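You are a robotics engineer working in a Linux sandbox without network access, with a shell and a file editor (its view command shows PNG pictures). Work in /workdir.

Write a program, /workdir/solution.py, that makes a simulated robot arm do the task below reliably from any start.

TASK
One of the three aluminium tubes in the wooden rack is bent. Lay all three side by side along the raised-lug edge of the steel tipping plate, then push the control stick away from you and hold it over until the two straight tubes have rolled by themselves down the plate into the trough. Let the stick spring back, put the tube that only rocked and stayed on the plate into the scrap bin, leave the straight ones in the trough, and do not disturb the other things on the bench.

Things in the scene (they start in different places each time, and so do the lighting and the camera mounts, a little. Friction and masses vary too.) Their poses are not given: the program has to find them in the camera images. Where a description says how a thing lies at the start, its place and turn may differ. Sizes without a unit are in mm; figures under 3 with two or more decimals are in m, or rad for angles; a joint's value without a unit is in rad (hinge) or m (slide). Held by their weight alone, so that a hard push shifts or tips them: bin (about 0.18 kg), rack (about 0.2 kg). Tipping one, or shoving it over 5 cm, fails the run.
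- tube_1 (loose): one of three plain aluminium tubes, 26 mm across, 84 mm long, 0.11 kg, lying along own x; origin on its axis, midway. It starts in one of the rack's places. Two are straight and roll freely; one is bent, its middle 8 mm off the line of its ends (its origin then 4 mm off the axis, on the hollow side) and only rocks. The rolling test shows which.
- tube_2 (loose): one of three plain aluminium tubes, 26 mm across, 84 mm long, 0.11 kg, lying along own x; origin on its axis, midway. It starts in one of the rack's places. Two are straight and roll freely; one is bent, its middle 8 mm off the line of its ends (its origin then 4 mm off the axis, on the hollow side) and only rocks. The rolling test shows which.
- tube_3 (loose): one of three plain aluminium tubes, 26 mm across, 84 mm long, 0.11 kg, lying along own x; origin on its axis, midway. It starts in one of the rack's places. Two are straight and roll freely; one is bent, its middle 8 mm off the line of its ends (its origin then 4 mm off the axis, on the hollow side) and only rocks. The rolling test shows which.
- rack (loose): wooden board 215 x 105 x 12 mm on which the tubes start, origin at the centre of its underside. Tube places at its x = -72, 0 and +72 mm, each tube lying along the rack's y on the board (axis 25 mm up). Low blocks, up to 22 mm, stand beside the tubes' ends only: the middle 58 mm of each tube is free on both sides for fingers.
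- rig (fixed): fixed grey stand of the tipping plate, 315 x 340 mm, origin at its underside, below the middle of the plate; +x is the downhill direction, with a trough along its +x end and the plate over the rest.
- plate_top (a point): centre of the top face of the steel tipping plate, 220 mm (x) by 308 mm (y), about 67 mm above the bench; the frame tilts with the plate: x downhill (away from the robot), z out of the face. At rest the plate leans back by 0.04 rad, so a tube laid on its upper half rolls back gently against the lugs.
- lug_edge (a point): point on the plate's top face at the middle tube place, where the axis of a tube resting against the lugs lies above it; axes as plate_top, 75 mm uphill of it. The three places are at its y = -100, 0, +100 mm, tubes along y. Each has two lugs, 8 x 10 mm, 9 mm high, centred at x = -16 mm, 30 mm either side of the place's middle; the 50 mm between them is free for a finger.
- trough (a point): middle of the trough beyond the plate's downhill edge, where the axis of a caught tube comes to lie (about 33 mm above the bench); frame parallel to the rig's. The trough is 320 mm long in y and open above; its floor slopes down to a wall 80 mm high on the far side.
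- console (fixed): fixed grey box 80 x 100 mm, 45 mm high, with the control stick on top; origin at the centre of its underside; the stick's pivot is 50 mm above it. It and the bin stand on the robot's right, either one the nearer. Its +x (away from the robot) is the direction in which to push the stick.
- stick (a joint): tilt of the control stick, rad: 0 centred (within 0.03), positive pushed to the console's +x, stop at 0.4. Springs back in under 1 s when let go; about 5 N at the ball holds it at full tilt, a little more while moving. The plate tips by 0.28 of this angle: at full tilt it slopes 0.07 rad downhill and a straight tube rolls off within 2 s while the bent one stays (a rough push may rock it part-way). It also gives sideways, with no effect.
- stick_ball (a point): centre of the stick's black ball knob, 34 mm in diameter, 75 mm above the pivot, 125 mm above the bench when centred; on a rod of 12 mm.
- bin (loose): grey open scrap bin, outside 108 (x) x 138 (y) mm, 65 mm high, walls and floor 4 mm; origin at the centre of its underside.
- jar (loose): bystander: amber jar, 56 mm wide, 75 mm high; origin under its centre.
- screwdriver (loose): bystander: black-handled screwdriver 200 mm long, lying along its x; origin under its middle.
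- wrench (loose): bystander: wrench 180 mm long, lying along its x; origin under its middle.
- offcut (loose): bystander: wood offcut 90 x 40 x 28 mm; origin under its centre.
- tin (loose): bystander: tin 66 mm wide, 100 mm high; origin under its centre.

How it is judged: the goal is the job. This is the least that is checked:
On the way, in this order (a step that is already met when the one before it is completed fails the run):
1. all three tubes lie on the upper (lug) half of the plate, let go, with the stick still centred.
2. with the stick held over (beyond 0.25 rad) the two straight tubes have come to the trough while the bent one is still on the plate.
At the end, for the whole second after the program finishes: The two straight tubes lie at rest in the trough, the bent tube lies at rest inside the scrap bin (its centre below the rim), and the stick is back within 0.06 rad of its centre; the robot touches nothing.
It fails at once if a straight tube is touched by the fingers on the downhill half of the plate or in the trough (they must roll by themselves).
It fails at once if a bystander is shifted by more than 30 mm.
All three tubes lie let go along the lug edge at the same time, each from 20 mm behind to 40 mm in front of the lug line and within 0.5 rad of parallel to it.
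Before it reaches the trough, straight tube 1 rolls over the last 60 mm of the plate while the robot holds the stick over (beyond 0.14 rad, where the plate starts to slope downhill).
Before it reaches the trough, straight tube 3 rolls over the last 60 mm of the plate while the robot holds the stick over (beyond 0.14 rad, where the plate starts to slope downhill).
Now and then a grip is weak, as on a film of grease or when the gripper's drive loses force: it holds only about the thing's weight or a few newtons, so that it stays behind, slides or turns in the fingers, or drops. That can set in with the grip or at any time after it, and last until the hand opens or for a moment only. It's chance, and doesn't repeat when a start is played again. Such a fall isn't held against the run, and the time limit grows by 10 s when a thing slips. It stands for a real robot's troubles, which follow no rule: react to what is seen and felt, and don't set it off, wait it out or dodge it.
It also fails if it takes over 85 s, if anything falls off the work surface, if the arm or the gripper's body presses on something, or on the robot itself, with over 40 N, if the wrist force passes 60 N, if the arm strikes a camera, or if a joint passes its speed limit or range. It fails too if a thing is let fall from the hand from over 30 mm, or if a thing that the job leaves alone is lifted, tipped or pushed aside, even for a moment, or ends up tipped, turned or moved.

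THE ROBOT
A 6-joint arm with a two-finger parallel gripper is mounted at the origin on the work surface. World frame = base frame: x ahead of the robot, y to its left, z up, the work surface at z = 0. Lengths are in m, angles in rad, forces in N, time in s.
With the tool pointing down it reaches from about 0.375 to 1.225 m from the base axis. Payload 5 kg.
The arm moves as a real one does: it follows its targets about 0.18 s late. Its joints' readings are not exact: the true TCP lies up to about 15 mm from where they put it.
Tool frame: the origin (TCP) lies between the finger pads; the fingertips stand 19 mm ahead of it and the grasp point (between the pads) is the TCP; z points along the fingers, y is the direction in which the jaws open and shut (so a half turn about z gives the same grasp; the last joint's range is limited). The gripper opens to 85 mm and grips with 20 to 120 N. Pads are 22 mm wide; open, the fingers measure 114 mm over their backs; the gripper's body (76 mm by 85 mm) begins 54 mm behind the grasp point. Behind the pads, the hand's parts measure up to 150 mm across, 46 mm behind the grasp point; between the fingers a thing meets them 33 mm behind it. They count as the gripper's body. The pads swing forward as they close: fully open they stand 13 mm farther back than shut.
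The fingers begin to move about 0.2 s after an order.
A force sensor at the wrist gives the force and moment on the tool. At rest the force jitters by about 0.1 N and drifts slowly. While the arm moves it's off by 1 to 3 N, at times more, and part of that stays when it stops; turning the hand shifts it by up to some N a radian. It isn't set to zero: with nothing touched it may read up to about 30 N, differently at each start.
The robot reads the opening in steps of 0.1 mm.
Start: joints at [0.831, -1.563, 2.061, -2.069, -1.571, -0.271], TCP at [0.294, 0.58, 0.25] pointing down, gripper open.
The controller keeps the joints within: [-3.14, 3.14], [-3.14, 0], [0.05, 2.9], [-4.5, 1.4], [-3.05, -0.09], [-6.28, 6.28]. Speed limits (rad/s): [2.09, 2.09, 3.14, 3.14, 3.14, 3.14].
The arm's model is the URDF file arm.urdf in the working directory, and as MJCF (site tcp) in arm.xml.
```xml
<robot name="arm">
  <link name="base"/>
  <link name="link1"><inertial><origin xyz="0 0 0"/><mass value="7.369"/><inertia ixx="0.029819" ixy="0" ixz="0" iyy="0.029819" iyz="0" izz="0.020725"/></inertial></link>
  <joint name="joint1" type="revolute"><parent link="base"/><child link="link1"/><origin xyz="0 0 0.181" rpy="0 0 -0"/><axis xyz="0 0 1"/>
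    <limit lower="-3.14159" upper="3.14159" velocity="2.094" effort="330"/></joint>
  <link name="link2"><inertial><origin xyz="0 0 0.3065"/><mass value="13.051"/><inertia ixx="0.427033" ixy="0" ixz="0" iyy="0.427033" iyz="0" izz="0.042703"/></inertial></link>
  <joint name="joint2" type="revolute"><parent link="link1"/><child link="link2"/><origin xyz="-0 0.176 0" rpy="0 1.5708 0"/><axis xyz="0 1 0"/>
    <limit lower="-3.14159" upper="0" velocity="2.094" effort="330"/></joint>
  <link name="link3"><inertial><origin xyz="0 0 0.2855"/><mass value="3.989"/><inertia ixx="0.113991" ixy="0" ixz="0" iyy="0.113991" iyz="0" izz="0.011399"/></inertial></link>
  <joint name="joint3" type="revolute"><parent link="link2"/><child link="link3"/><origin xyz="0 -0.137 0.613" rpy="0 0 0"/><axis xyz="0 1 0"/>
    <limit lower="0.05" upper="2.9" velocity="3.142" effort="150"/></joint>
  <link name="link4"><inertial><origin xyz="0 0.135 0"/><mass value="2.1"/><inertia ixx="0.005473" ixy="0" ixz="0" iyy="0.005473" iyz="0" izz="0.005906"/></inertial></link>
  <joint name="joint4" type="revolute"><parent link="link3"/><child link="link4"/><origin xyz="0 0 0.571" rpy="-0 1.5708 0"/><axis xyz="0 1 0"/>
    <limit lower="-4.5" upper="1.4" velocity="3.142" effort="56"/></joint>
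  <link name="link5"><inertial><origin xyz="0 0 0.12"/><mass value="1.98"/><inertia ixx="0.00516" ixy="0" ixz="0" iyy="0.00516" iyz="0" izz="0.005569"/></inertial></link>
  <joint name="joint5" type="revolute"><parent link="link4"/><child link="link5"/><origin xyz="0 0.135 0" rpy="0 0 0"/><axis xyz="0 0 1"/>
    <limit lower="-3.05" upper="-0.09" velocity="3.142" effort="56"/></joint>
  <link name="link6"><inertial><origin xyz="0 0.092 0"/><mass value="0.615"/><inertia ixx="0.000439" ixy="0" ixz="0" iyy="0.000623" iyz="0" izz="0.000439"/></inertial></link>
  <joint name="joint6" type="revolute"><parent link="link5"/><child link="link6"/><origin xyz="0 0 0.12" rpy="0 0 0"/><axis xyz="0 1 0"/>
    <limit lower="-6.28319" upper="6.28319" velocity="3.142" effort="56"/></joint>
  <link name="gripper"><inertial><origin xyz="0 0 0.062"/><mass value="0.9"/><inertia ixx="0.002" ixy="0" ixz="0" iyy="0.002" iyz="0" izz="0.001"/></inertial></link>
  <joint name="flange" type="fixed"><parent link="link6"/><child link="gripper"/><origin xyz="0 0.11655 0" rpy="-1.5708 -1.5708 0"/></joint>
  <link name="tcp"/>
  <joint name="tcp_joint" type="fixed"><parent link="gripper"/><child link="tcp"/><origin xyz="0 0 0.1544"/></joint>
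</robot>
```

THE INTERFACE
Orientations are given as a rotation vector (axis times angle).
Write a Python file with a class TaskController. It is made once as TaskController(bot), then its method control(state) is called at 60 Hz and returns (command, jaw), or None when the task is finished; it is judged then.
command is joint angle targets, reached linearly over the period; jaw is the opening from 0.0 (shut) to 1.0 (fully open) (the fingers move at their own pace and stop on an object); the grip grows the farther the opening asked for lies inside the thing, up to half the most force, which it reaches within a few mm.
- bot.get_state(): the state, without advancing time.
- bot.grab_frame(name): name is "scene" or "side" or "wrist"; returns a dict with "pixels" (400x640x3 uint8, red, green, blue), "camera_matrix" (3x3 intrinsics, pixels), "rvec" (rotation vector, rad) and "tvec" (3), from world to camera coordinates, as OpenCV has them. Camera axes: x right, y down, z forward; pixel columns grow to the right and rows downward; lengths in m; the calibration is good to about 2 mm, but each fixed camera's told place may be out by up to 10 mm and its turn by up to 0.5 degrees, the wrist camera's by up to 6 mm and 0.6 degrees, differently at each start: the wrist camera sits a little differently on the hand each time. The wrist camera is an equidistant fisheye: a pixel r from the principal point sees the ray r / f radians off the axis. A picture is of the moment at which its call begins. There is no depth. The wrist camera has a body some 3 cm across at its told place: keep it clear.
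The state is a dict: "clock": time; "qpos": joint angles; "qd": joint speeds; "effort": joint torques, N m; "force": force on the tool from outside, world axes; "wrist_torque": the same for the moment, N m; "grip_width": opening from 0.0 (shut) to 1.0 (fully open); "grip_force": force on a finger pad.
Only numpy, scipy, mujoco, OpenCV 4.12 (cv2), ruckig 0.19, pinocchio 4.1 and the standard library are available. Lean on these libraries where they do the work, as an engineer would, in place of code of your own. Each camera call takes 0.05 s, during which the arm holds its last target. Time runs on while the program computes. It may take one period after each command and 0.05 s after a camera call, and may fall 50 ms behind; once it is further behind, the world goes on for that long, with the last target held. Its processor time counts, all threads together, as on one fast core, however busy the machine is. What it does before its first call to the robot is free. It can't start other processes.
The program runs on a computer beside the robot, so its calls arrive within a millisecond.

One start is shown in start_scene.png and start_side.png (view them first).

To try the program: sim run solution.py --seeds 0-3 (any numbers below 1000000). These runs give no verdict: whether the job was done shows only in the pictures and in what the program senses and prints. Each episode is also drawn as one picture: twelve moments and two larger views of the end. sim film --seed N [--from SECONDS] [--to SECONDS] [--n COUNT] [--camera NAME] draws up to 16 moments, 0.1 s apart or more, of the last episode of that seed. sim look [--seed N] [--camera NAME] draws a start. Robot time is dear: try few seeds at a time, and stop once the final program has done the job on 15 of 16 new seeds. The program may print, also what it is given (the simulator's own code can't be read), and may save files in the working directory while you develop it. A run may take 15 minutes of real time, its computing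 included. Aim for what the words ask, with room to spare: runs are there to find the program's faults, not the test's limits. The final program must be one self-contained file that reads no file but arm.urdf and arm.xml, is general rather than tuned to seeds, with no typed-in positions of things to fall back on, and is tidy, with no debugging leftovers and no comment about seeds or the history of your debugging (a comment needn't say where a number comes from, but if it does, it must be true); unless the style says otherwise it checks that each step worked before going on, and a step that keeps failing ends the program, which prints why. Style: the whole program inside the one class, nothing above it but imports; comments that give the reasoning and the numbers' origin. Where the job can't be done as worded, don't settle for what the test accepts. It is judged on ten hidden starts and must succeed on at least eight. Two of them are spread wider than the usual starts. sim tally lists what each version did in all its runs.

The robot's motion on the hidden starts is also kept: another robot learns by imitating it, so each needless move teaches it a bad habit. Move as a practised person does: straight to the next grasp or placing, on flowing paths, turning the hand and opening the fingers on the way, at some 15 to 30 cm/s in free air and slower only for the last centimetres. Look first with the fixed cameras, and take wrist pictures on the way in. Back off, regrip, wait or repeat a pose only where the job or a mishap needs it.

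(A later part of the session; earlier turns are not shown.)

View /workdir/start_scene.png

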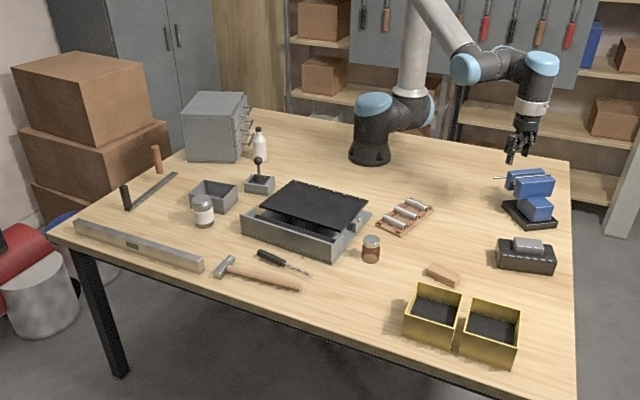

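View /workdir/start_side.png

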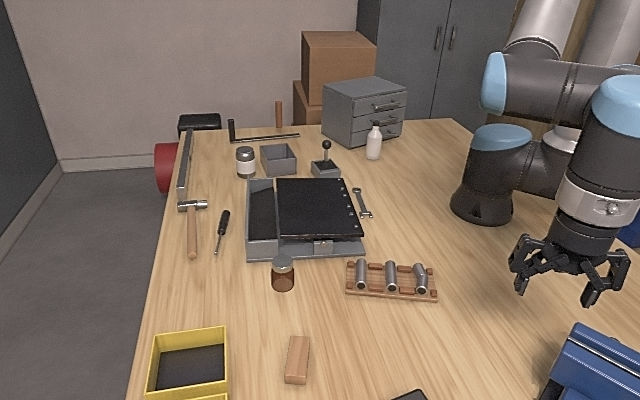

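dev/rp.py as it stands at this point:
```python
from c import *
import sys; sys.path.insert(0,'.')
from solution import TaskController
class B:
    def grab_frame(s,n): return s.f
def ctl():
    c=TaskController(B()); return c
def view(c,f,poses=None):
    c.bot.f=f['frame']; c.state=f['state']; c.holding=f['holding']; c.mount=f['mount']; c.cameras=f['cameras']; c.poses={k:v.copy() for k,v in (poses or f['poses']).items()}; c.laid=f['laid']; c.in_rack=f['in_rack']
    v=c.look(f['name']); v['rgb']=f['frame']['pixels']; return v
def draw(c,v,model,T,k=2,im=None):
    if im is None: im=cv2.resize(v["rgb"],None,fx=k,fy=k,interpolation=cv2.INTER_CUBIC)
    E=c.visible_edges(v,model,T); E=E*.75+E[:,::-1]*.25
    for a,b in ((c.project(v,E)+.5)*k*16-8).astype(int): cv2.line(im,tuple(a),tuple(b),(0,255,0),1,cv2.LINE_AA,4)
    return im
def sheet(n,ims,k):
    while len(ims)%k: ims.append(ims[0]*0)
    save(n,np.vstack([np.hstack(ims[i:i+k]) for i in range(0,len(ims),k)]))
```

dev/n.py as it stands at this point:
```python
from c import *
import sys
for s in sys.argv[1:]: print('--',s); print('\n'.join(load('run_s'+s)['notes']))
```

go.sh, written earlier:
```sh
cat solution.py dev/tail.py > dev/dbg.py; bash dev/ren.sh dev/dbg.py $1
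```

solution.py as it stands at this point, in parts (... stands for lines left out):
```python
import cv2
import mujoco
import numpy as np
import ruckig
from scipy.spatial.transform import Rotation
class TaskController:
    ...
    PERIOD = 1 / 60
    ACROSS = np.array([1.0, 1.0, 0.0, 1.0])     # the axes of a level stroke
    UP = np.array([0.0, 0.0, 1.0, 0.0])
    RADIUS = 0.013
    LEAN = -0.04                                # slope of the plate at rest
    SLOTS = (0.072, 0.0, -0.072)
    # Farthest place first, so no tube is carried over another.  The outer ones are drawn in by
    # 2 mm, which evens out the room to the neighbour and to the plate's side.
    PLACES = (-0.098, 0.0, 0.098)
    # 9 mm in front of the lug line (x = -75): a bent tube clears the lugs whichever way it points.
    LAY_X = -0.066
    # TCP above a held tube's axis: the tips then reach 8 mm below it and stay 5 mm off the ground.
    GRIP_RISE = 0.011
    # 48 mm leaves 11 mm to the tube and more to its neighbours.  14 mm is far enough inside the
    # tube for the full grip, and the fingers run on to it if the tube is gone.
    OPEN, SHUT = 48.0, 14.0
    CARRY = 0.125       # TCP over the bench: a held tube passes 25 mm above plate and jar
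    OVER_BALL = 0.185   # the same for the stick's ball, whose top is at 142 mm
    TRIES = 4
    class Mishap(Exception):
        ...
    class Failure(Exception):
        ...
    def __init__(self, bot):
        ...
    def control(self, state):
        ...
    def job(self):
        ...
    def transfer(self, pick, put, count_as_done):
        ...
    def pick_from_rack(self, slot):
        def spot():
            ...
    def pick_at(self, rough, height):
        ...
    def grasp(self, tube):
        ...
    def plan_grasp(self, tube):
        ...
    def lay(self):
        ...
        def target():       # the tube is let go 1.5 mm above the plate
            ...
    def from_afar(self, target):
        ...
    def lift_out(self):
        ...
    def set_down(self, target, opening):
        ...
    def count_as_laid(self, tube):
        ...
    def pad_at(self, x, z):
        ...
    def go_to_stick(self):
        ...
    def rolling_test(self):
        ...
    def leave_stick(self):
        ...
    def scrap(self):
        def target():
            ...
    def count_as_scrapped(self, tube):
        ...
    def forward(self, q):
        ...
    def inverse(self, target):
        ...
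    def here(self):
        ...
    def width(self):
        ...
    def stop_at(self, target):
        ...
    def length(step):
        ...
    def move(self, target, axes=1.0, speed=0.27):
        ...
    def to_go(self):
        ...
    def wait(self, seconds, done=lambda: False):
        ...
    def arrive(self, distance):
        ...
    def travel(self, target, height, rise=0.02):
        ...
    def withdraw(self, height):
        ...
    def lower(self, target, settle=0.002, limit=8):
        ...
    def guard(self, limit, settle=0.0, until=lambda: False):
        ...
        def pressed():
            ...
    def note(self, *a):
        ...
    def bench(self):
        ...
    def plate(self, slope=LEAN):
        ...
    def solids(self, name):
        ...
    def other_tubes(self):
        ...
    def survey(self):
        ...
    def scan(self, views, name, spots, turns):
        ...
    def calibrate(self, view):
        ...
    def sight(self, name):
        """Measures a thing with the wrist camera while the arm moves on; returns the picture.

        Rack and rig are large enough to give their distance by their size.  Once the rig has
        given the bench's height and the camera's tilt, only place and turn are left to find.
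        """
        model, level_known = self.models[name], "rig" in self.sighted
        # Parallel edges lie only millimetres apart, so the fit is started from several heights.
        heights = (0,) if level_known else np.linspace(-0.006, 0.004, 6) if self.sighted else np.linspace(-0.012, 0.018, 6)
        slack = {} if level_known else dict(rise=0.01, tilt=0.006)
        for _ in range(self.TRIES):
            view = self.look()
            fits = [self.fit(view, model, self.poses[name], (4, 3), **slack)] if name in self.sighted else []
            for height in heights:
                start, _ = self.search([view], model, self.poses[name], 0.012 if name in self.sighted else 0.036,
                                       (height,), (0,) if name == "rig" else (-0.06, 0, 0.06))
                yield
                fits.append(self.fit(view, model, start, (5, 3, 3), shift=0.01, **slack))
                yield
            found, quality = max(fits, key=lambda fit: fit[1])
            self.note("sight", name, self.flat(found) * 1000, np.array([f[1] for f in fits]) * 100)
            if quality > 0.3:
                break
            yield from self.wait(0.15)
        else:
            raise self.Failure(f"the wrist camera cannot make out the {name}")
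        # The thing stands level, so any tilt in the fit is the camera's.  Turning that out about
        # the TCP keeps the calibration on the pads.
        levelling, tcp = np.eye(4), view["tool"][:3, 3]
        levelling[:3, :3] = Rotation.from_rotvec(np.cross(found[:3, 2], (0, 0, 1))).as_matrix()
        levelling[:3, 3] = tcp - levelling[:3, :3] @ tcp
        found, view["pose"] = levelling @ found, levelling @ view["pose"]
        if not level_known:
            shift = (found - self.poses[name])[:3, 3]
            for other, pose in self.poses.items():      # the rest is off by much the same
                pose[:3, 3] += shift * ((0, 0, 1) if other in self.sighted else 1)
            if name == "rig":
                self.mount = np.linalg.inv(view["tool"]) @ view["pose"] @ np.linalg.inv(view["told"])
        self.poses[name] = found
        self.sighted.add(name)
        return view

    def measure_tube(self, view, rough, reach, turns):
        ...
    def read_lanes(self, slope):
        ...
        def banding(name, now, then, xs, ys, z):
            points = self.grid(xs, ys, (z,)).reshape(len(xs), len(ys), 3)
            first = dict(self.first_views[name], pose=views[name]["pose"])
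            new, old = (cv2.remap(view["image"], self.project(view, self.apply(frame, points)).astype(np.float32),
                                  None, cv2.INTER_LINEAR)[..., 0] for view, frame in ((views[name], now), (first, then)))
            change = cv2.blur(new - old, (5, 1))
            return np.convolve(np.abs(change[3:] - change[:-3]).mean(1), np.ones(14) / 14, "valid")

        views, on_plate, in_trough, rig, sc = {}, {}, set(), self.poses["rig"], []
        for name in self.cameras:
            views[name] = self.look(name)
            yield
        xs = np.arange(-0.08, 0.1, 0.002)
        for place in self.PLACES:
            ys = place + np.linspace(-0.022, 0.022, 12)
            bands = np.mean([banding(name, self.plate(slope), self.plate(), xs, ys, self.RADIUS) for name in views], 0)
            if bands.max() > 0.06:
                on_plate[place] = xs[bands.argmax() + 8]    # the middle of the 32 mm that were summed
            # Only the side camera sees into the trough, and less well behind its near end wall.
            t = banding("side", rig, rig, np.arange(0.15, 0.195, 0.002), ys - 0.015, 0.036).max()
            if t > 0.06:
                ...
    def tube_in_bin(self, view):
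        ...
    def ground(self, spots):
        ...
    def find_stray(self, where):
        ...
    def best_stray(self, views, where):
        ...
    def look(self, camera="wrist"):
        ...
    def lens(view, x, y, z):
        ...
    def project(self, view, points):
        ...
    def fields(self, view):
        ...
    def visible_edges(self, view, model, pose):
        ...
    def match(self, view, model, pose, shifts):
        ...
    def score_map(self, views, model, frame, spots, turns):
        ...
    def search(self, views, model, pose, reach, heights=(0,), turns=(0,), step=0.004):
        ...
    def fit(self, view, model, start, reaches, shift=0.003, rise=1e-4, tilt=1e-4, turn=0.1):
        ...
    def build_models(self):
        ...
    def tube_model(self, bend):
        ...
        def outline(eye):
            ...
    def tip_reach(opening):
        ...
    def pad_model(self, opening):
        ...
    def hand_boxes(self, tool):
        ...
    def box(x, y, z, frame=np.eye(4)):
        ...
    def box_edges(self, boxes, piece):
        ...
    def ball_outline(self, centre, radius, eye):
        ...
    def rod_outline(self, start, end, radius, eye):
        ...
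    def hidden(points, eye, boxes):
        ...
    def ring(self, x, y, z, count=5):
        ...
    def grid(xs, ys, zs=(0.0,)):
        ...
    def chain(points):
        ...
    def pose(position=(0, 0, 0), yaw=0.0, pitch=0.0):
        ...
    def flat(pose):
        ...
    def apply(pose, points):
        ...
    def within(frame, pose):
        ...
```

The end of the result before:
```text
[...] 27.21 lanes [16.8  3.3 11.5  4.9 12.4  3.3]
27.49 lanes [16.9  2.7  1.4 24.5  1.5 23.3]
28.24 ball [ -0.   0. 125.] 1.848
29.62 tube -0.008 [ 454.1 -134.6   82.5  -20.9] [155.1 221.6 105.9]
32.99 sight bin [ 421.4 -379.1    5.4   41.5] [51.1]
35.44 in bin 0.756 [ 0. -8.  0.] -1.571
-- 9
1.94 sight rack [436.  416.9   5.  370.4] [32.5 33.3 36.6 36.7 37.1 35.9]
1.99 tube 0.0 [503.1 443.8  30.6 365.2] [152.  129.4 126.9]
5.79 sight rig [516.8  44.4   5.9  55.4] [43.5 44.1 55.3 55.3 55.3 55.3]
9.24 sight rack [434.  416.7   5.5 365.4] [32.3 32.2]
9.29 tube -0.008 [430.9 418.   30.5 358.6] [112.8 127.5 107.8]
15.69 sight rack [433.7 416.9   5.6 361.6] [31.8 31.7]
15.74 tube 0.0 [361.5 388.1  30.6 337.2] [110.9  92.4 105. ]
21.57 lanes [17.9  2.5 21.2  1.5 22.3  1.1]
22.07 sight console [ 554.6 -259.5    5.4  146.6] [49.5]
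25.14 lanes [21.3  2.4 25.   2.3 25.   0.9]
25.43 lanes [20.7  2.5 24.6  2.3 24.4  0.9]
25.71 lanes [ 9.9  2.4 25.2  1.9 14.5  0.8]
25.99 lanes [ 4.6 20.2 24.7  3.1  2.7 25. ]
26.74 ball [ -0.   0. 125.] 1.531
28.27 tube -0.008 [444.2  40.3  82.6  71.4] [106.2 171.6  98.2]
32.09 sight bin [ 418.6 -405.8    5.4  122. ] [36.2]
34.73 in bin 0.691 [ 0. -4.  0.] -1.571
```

```bash
cd /workdir; cat > dev/a.py <<'E'
from rp import *
c=ctl(); ims=[]
for s,t,n in((9,1.7,'rack'),(9,9.1,'rack'),(9,15.6,'rack'),(3,30.1,'bin'),(9,32,'bin'),(3,25.4,'console')):
    d=load('run_s%d'%s); f=min([f for f in d['fr'] if f['name']=='wrist'],key=lambda f:abs(f['state']['clock']-t))
    v=view(c,f); ims.append(draw(c,v,c.models[n],d['poses'][n],2)[:700,100:1060])
sheet('a',ims,2)
E
python dev/a.py
```

View /tmp/a.png

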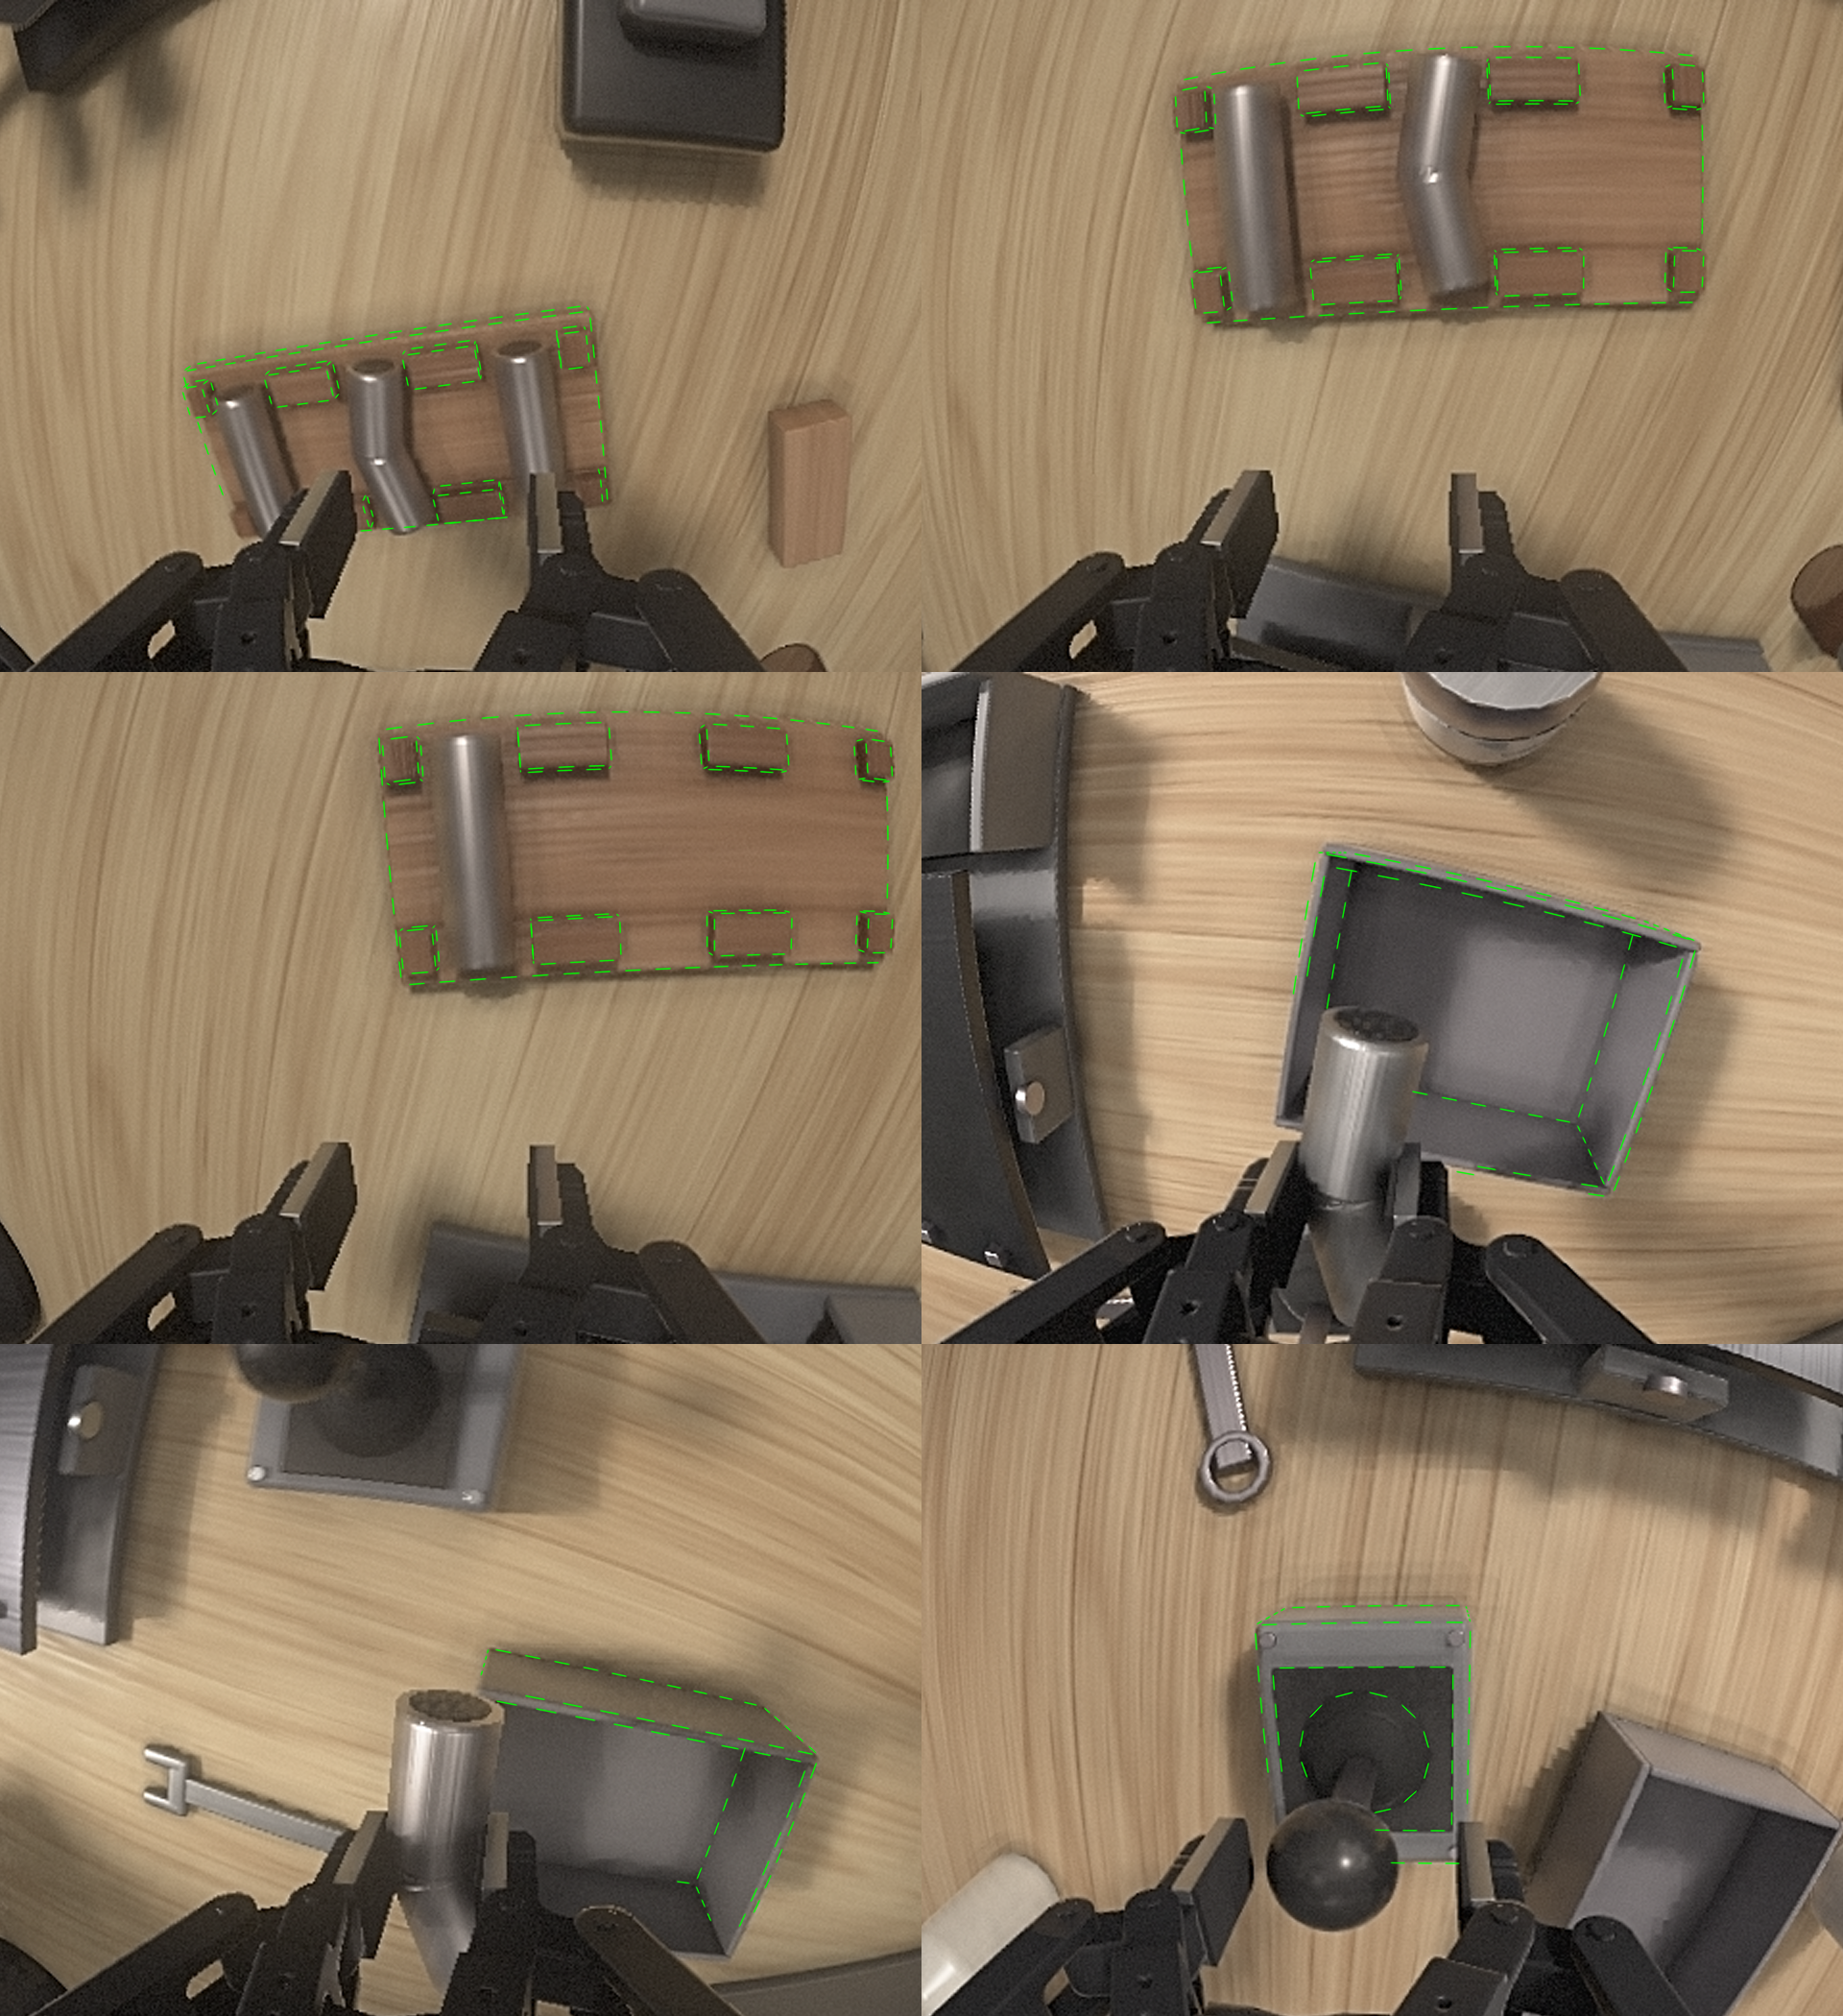

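```bash
cd /workdir; python - <<'E'
s=open('solution.py').read()
def rep(a,b,n=1):
    global s
    assert s.count(a)>=1,a
    s=s.replace(a,b)
rep('''            found, quality = max(fits, key=lambda fit: fit[1])
            self.note("sight"''','''            best = max(fits, key=lambda fit: fit[1])[0]
            for nudge in np.r_[np.eye(3)[:2], -np.eye(3)[:2]] * 0.003:
                fits.append(self.fit(view, model, best @ self.pose(nudge), (3, 3), **slack))
            found, quality = max(fits, key=lambda fit: fit[1])
            self.note("sight"''')
rep("so the fit is started from several heights.","so the fit is started from several places.")
rep("np.linspace(-0.012, 0.018, 6)","np.linspace(-0.009, 0.016, 6)")
rep("else 0.036,","else 0.044,")
rep("if quality > 0.3:","if quality > 0.22:")
rep("if bands.max() > 0.06:","if bands.max() > 0.07:")
rep("if t > 0.06:","if t > 0.1:")
rep('''    # 9 mm in front of the lug line (x = -75): a bent tube clears the lugs whichever way it points.
    LAY_X = -0.066''','''    # 12 mm in front of the lug line (x = -75): a bent tube clears the lugs whichever way it points.
    LAY_X = -0.063''')
open('solution.py','w').write(s)
E
cat > dev/a.py <<'E'
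from rp import *
c=ctl()
def run(g):
    try:
        while True: next(g)
    except StopIteration as e: return e.value
    except Exception as e: return None
for s in range(10):
    d=load('run_s%d'%s); L=[]; c.note=lambda *a:L.append(round(a[-1].max()))
    f=[f for f in d['fr'] if f['name']=='wrist' and len(f['in_rack'])==1][-1]; v=view(c,f,d['poses'])
    for x in(.072,0,-.072): run(c.measure_tube(v,c.poses['rack']@c.pose((x,0,.025)),.008,(0,)))
    f=[f for f in d['fr'] if f['name']=='wrist' and len(f['laid'])==0 and f['holding']][0]; v=view(c,f,d['poses'])
    for x,y in((-.06,.05),(0,0),(-.07,.1)): run(c.measure_tube(v,c.plate()@c.pose((x,y,.013)),.018,(-.15,0,.15)))
    f=[f for f in d['fr'] if f['name']=='wrist' and f['holding']][-1]; v=view(c,f,d['poses']); c.note=lambda *a:L.append(round(float(a[1]),2)); c.tube_in_bin(v)
    g=np.array([(l[0]['grip_force'],85*l[0]['grip_width']) for l in d['log'] if l[2]])
    print(s,L,'gf',np.percentile(g[:,0],[1,3,50]).round(),'w',np.percentile(g[:,1],[0,97]).round(1))
E
OMP_NUM_THREADS=1 python dev/a.py
```

```bash
cd /workdir; bash dev/go.sh 10-17 | grep -v drawn; python dev/n.py 10 11 12 13 14 15 16 17 | grep  'sight\|contact\|stray\|--\|tube'
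```

```text
0 [54, 52, 202, 50, 24, 101, 0.78] gf [57. 57. 58.] w [23.7 24.2]
1 [46, 45, 185, 49, 26, 116, 0.51] gf [57. 57. 57.] w [23.7 24.2]
2 [45, 48, 178, 45, 20, 154, 0.92] gf [12. 36. 58.] w [23.7 24.5]
3 [58, 50, 202, 34, 12, 137, 0.65] gf [57. 57. 58.] w [23.7 24.2]
4 [40, 34, 202, 42, 11, 158, 0.75] gf [57. 57. 58.] w [23.7 24.2]
5 [41, 49, 184, 61, 29, 151, 0.63] gf [35. 58. 59.] w [23.5 24.2]
6 [43, 40, 220, 61, 21, 135, 0.8] gf [57. 57. 58.] w [23.7 24.2]
7 [32, 28, 214, 53, 25, 141, 0.71] gf [57. 57. 58.] w [23.7 24.2]
8 [50, 37, 219, 64, 34, 139, 0.75] gf [57. 58. 58.] w [23.8 24.3]
9 [49, 42, 111, 46, 20, 125, 0.56] gf [57. 57. 58.] w [23.7 24.2]
```

```text
seed 10: ran (34.61 s, 0.41 s of it while the program computed)
  peaks (forces smoothed over 0.04 s; joint_speed as a share of its limit): {'wrist_N': 7.39, 'joint_speed': 0.31}
  printed:
    Done: the straight tubes rolled into the trough and the bent one is in the bin.
seed 11: ran (39.51 s, 0.71 s of it while the program computed)
  peaks (forces smoothed over 0.04 s; joint_speed as a share of its limit): {'wrist_N': 8.9, 'joint_speed': 0.32}
  printed:
    29.7 s: the tube slipped from the fingers.
    Done: the straight tubes rolled into the trough and the bent one is in the bin.
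seed 12: ran (40.03 s, 1.02 s of it while the program computed)
  peaks (forces smoothed over 0.04 s; joint_speed as a share of its limit): {'wrist_N': 7.28, 'joint_speed': 0.28}
  printed:
    4.6 s: the tube slipped from the fingers.
    Done: the straight tubes rolled into the trough and the bent one is in the bin.
seed 13: ran (33.84 s, 0.41 s of it while the program computed)
  peaks (forces smoothed over 0.04 s; joint_speed as a share of its limit): {'wrist_N': 9.6, 'joint_speed': 0.39}
  printed:
    Done: the straight tubes rolled into the trough and the bent one is in the bin.
seed 14: ran (36.07 s, 0.37 s of it while the program computed)
  peaks (forces smoothed over 0.04 s; joint_speed as a share of its limit): {'wrist_N': 7.03, 'joint_speed': 0.38}
  printed:
    Done: the straight tubes rolled into the trough and the bent one is in the bin.
seed 15: ran (35.04 s, 0.41 s of it while the program computed)
  peaks (forces smoothed over 0.04 s; joint_speed as a share of its limit): {'wrist_N': 9.16, 'joint_speed': 0.33}
  printed:
    Done: the straight tubes rolled into the trough and the bent one is in the bin.
seed 16: ran (35.53 s, 0.51 s of it while the program computed)
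  peaks (forces smoothed over 0.04 s; joint_speed as a share of its limit): {'wrist_N': 31.03, 'joint_speed': 0.32}
  printed:
    Done: the straight tubes rolled into the trough and the bent one is in the bin.
seed 17: ran (36.63 s, 0.42 s of it while the program computed)
  peaks (forces smoothed over 0.04 s; joint_speed as a share of its limit): {'wrist_N': 9.98, 'joint_speed': 0.33}
  printed:
    Done: the straight tubes rolled into the trough and the bent one is in the bin.
8 run
-- 10
2.15 sight rack [492.3 401.5   5.4  32.9] [33.6 57.8 57.8 57.8 57.8 57.8 57.4 42.8 58.9 49.1]
2.20 tube -0.008 [559.5 406.5  30.4  18.7] [160.2 199.  109.8]
5.77 sight rig [542.5  70.2   5.3 -67.5] [53.2 65.1 64.4 64.6 64.4 64.7 65.1 63.9 52.9 64.4]
8.98 sight rack [491.5 399.7   5.1  28.7] [41.7 40.9 41.1 37.5 50.8 51.9]
9.03 tube 0.0 [491.7 403.4  30.   38. ] [228.2 178.5 177. ]
15.15 sight rack [491.5 400.2   5.2  30.8] [43.9 45.2 42.5 35.  32.3 46.8]
15.20 tube 0.0 [419.5 401.8  30.1  36.1] [228.1 184.1 181. ]
21.53 sight console [ 566.4 -250.9    4.9    0.8] [56.6 56.1 56.5 56.6 56.7]
27.38 tube -0.008 [467.8 -25.4  82.3 -29.8] [139.3 189.1 106.4]
30.75 sight bin [ 425.  -304.8    4.9  -50.5] [46.7 46.9 34.9 32.5 31.1]
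-- 11
2.42 sight rack [471.5 254.9   2.7 -94.3] [23.3 35.  34.4 27.8 23.5 23.3 34.6 30.2 28.6 27.4]
2.48 tube 0.0 [547.2 247.7  27.9 -96.2] [170.1 113.5 150.9]
5.97 sight rig [ 516.3  -62.8    5.9 -103.5] [31.1 26.5 44.7 44.9 51.8 52.  47.7 50.3 43.4 51.4]
9.16 sight rack [470.5 260.9   5.2 -88.3] [30.4 33.2 32.5 31.9 22.5 32.1]
9.21 tube -0.008 [465.7 257.9  30.2 -87.8] [156.7 174.1 134.1]
15.26 sight rack [470.  261.9   5.2 -89.4] [31.1 31.2 30.5 30.1 29.3 30.1]
15.31 tube 0.0 [397.4 266.3  30.2 -82.6] [173.5 148.  155.3]
21.62 sight console [ 561.  -369.7    5.1   37.1] [49.4 49.5 49.8 50.3 49.3]
27.71 tube -0.008 [447.4 -54.2  82.4 -86.9] [ 99.8 119.1  85.7]
30.59 stray [464.6 -63.7  83.1 261.8] 0.737 0.72 0.0
30.59 stray [421.5 -84.4  81.8  -0. ] 0.57 0.581 0.0
30.59 stray [ 364.3 -117.5   18.2  131.8] 0.5 0.453 0.0
30.59 stray [ 426.5 -104.4   81.6  130. ] 0.439 0.513 0.0
30.99 stray [464.6 -63.7  83.1 261.8] 0.745 0.719 0.0
30.99 stray [424.5 -84.4  81.8  -0. ] 0.595 0.599 0.0
30.99 stray [ 367.2 -116.7   18.2  131.8] 0.521 0.424 0.0
30.99 stray [ 423.5 -104.4   81.6   -0. ] 0.457 0.538 0.0
32.08 tube -0.008 [446.5 -71.3  83.1 109.1] [110.9 161.3  71.1]
35.69 sight bin [ 381.3 -358.1    5.1 -117.6] [42.8 29.9 38.  36.8 38.5]
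-- 12
2.68 sight rack [ 584.9  318.     6.1 -278.8] [34.7 61.  60.9 44.8 60.9 29.9 60.9 43.7 61.4 43.4]
2.73 tube 0.0 [ 653.8  303.2   31.5 -286.3] [190.8 159.3 124.2]
5.72 stray [ 652.   302.1   31.5 -261.8] 1.115 1.269 0.0
5.72 stray [ 643.7  273.7   31.5 -261.8] 0.466 0.625 0.0
5.72 stray [  522.6   175.1    85.5 -1700.8] 0.437 0.32 0.0
5.72 stray [ 658.5  320.5   36.5 -261.8] 0.414 0.738 0.0
6.26 stray [ 652.   302.1   31.5 -261.8] 1.114 1.271 0.0
6.26 stray [ 643.7  273.7   31.5 -261.8] 0.474 0.628 0.0
6.26 stray [  525.6   175.1    85.5 -1700.8] 0.436 0.314 0.0
6.26 stray [ 658.5  320.5   36.5 -261.8] 0.414 0.748 0.0
6.73 tube 0.0 [ 652.8  302.4   31.5 -293.5] [207.3 167.3 153.4]
10.47 sight rig [542.6  23.5   4.5 -68.4] [74.9 74.9 74.9 74.9 56.6 56.6 74.7 74.8 75.  68.9]
13.63 sight rack [ 585.1  317.7    4.3 -281.8] [44.2 43.7 39.  42.8 40.1 38.8]
13.68 tube -0.008 [ 579.8  317.5   29.3 -278.4] [159.5 217.8 132.1]
19.62 sight rack [ 584.9  318.1    4.3 -283. ] [46.1 46.2 45.4 45.5 45.3 41. ]
19.67 tube 0.0 [ 515.4  341.1   29.3 -276.3] [205.4 153.7 165.8]
25.98 sight console [ 450.1 -305.7    4.3 -193.1] [58.3 57.9 57.9 58.2 57.7]
32.05 tube -0.008 [475.   28.6  81.7 -88.1] [150.8 209.   93.6]
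35.97 sight bin [ 574.1 -429.5    4.4  -36.4] [49.8 34.9 49.8 35.2 49.2]
-- 13
2.21 sight rack [ 417.3  322.     6.7 -194.7] [38.2 49.6 50.5 49.4 49.9 50.  50.1 34.7 49.5 32.9]
2.26 tube -0.008 [ 483.4  306.6   31.6 -213.2] [129.7 149.2  77. ]
5.54 sight rig [558.3  40.3   7.2 -48.7] [51.2 54.4 64.1 64.  64.1 64.  61.2 64.  57.1 64.1]
8.59 sight rack [ 415.3  317.5    6.4 -190.3] [37.9 41.9 41.5 38.5 41.1 23.6]
8.64 tube 0.0 [ 415.7  319.7   31.4 -164.7] [200.8 168.8 169.8]
14.59 sight rack [ 415.9  321.6    6.4 -189.6] [42.5 43.6 43.3 42.2 43.  42.5]
14.64 tube 0.0 [ 345.7  338.2   31.4 -188.3] [213.4 155.7 169.6]
21.06 sight console [ 446.6 -282.2    6.4   88. ] [55.3 55.2 55.4 55.3 55.6]
26.76 tube -0.008 [482.5 -58.7  83.6   1.1] [123.9 167.4  80.6]
29.99 sight bin [ 656.9 -286.     6.4  140.1] [45.  29.2 38.9 39.6 40.1]
-- 14
2.17 sight rack [480.1 390.1   6.6 101.9] [31.2 33.7 33.5 33.5 33.4 29.7 33.9 28.2 34.1 30.2]
2.22 tube -0.008 [546.9 398.9  31.6  99.8] [124.  163.6  97. ]
6.12 sight rig [522.5 -22.5   5.1  70.8] [42.8 61.3 61.3 61.3 61.3 50.4 60.5 58.5 61.8 60.6]
9.70 sight rack [479.9 389.1   4.7 106.9] [27.8 28.1 21.4 23.  25.8 24.1]
9.75 tube 0.0 [479.  391.1  29.7 109.3] [180.4 149.7 144.6]
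16.52 sight rack [480.1 389.2   4.7 108.2] [34.7 34.2 32.5 27.  27.1 26.3]
16.57 tube 0.0 [407.5 381.8  29.7 111.6] [174.9 141.1 142.2]
23.13 sight console [ 414.  -337.7    4.7   52.3] [49.9 50.3 51.  50.4 50.3]
28.77 tube -0.008 [ 460.7 -126.    82.    93.6] [110.1 171.7  75.6]
32.27 sight bin [ 576.8 -440.     4.7 -105.6] [39.4 45.7 32.8 32.5 28.1]
-- 15
2.48 sight rack [ 432.1  254.9    4.9 -191.6] [13.1 12.3 25.9 25.8 25.9 17.1 24.1 17.1 22.5 19.8]
2.52 tube -0.008 [ 498.8  240.5   29.8 -183.4] [100.  132.   73.1]
5.83 sight rig [543.  -37.    6.3 -96.7] [40.8 51.6 51.2 51.9 51.5 40.9 49.7 52.4 45.3 51.8]
9.01 sight rack [ 430.5  262.4    5.4 -186. ] [21.8 23.8 23.2 22.6 13.9 22.2]
9.06 tube 0.0 [ 429.5  263.1   30.4 -205.6] [123.5 108.4 116.7]
15.09 sight rack [ 428.4  260.1    5.5 -178.7] [18.2 18.3 16.9 18.3 17.8 16.9]
15.32 sight rack [ 429.4  260.3    5.5 -182.7] [26.7 26.7 26.6 27.1 25.2 26.4]
15.38 tube 0.0 [ 357.8  275.9   30.5 -224.1] [134.1 129.9 114.5]
21.86 sight console [ 583.  -383.4    5.4   89.6] [42.5 42.1 43.8 42.7 42.9]
27.81 tube -0.008 [ 463.3 -120.1   82.6  -79.6] [122.6 145.9  89.6]
31.23 sight bin [ 398.3 -309.6    5.4  -94.4] [40.1 27.9 31.7 27.9 33.8]
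-- 16
2.61 sight rack [ 420.8  237.6    6.9 -138.3] [29.4 33.2 49.3 49.5 49.4 40.5 50.5 38.6 50.2 38.1]
2.66 tube 0.0 [ 490.4  226.8   32.4 -159.6] [132.9 100.1 113.9]
5.96 sight rig [510.2 -38.3  -0.6 -35.9] [54.  39.7 39.8 43.1 42.9 51.7 55.9 53.5 54.3 56.2]
6.79 contact [ 438.  -132.2   95.8  -35.4] [-0.1 -0.  -8.5 -0.2] [-3.9  3.3 19.7]
8.97 sight rack [ 416.8  235.5   -2.7 -142. ] [27.9 29.5 28.7 27.4 26.4 25.1]
9.03 tube -0.008 [ 410.7  242.2   22.3 -130.9] [147.9 163.1 127.8]
14.86 sight rack [ 408.6  240.3   -2.6 -144.3] [21.2 30.5 26.7 25.8 25.9 29.3]
14.91 tube 0.0 [ 335.8  248.9   22.4 -120.1] [144.7 123.4 141.9]
21.18 sight console [ 383.3 -361.    -2.6 -165.9] [46.7 45.4 46.7 45.8 46.5]
28.07 tube -0.008 [431.1 -33.1  74.4 -54.5] [116.5 141.   79.2]
31.51 sight bin [ 536.5 -352.8   -2.7   56.3] [36.  23.7 34.7 24.4 36. ]
-- 17
2.26 sight rack [432.2 292.9   3.6 160.7] [30.9 44.  44.  44.  44.  43.5 44.3 43.2 34.5 31.4]
2.31 tube 0.0 [501.9 306.4  29.3 130.6] [158.3 141.4 138.7]
6.06 sight rig [543.4 -74.5   6.4 -31. ] [44.9 46.5 50.3 66.  66.  66.  62.5 65.5 51.9 65.1]
9.51 sight rack [432.1 290.5   5.6 158.8] [42.6 41.9 41.9 42.5 41.5 29. ]
9.56 tube 0.0 [430.8 297.9  30.6 167.9] [206.5 171.8 176.8]
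16.02 sight rack [431.7 295.    5.9 156.1] [37.5 37.5 37.6 41.6 37.8 29.1]
16.07 tube -0.008 [357.1 277.8  30.9 152.4] [172.  201.8 141.2]
22.52 sight console [ 427.5 -383.     5.7  115.8] [61.9 62.2 62.  61.9 61.6]
28.91 tube -0.008 [477.2  26.9  82.9 -41.1] [135.2 198.5 108.6]
32.77 sight bin [ 590.8 -401.8    5.6  105. ] [44.3 30.2 36.3 32.1 35. ]
```

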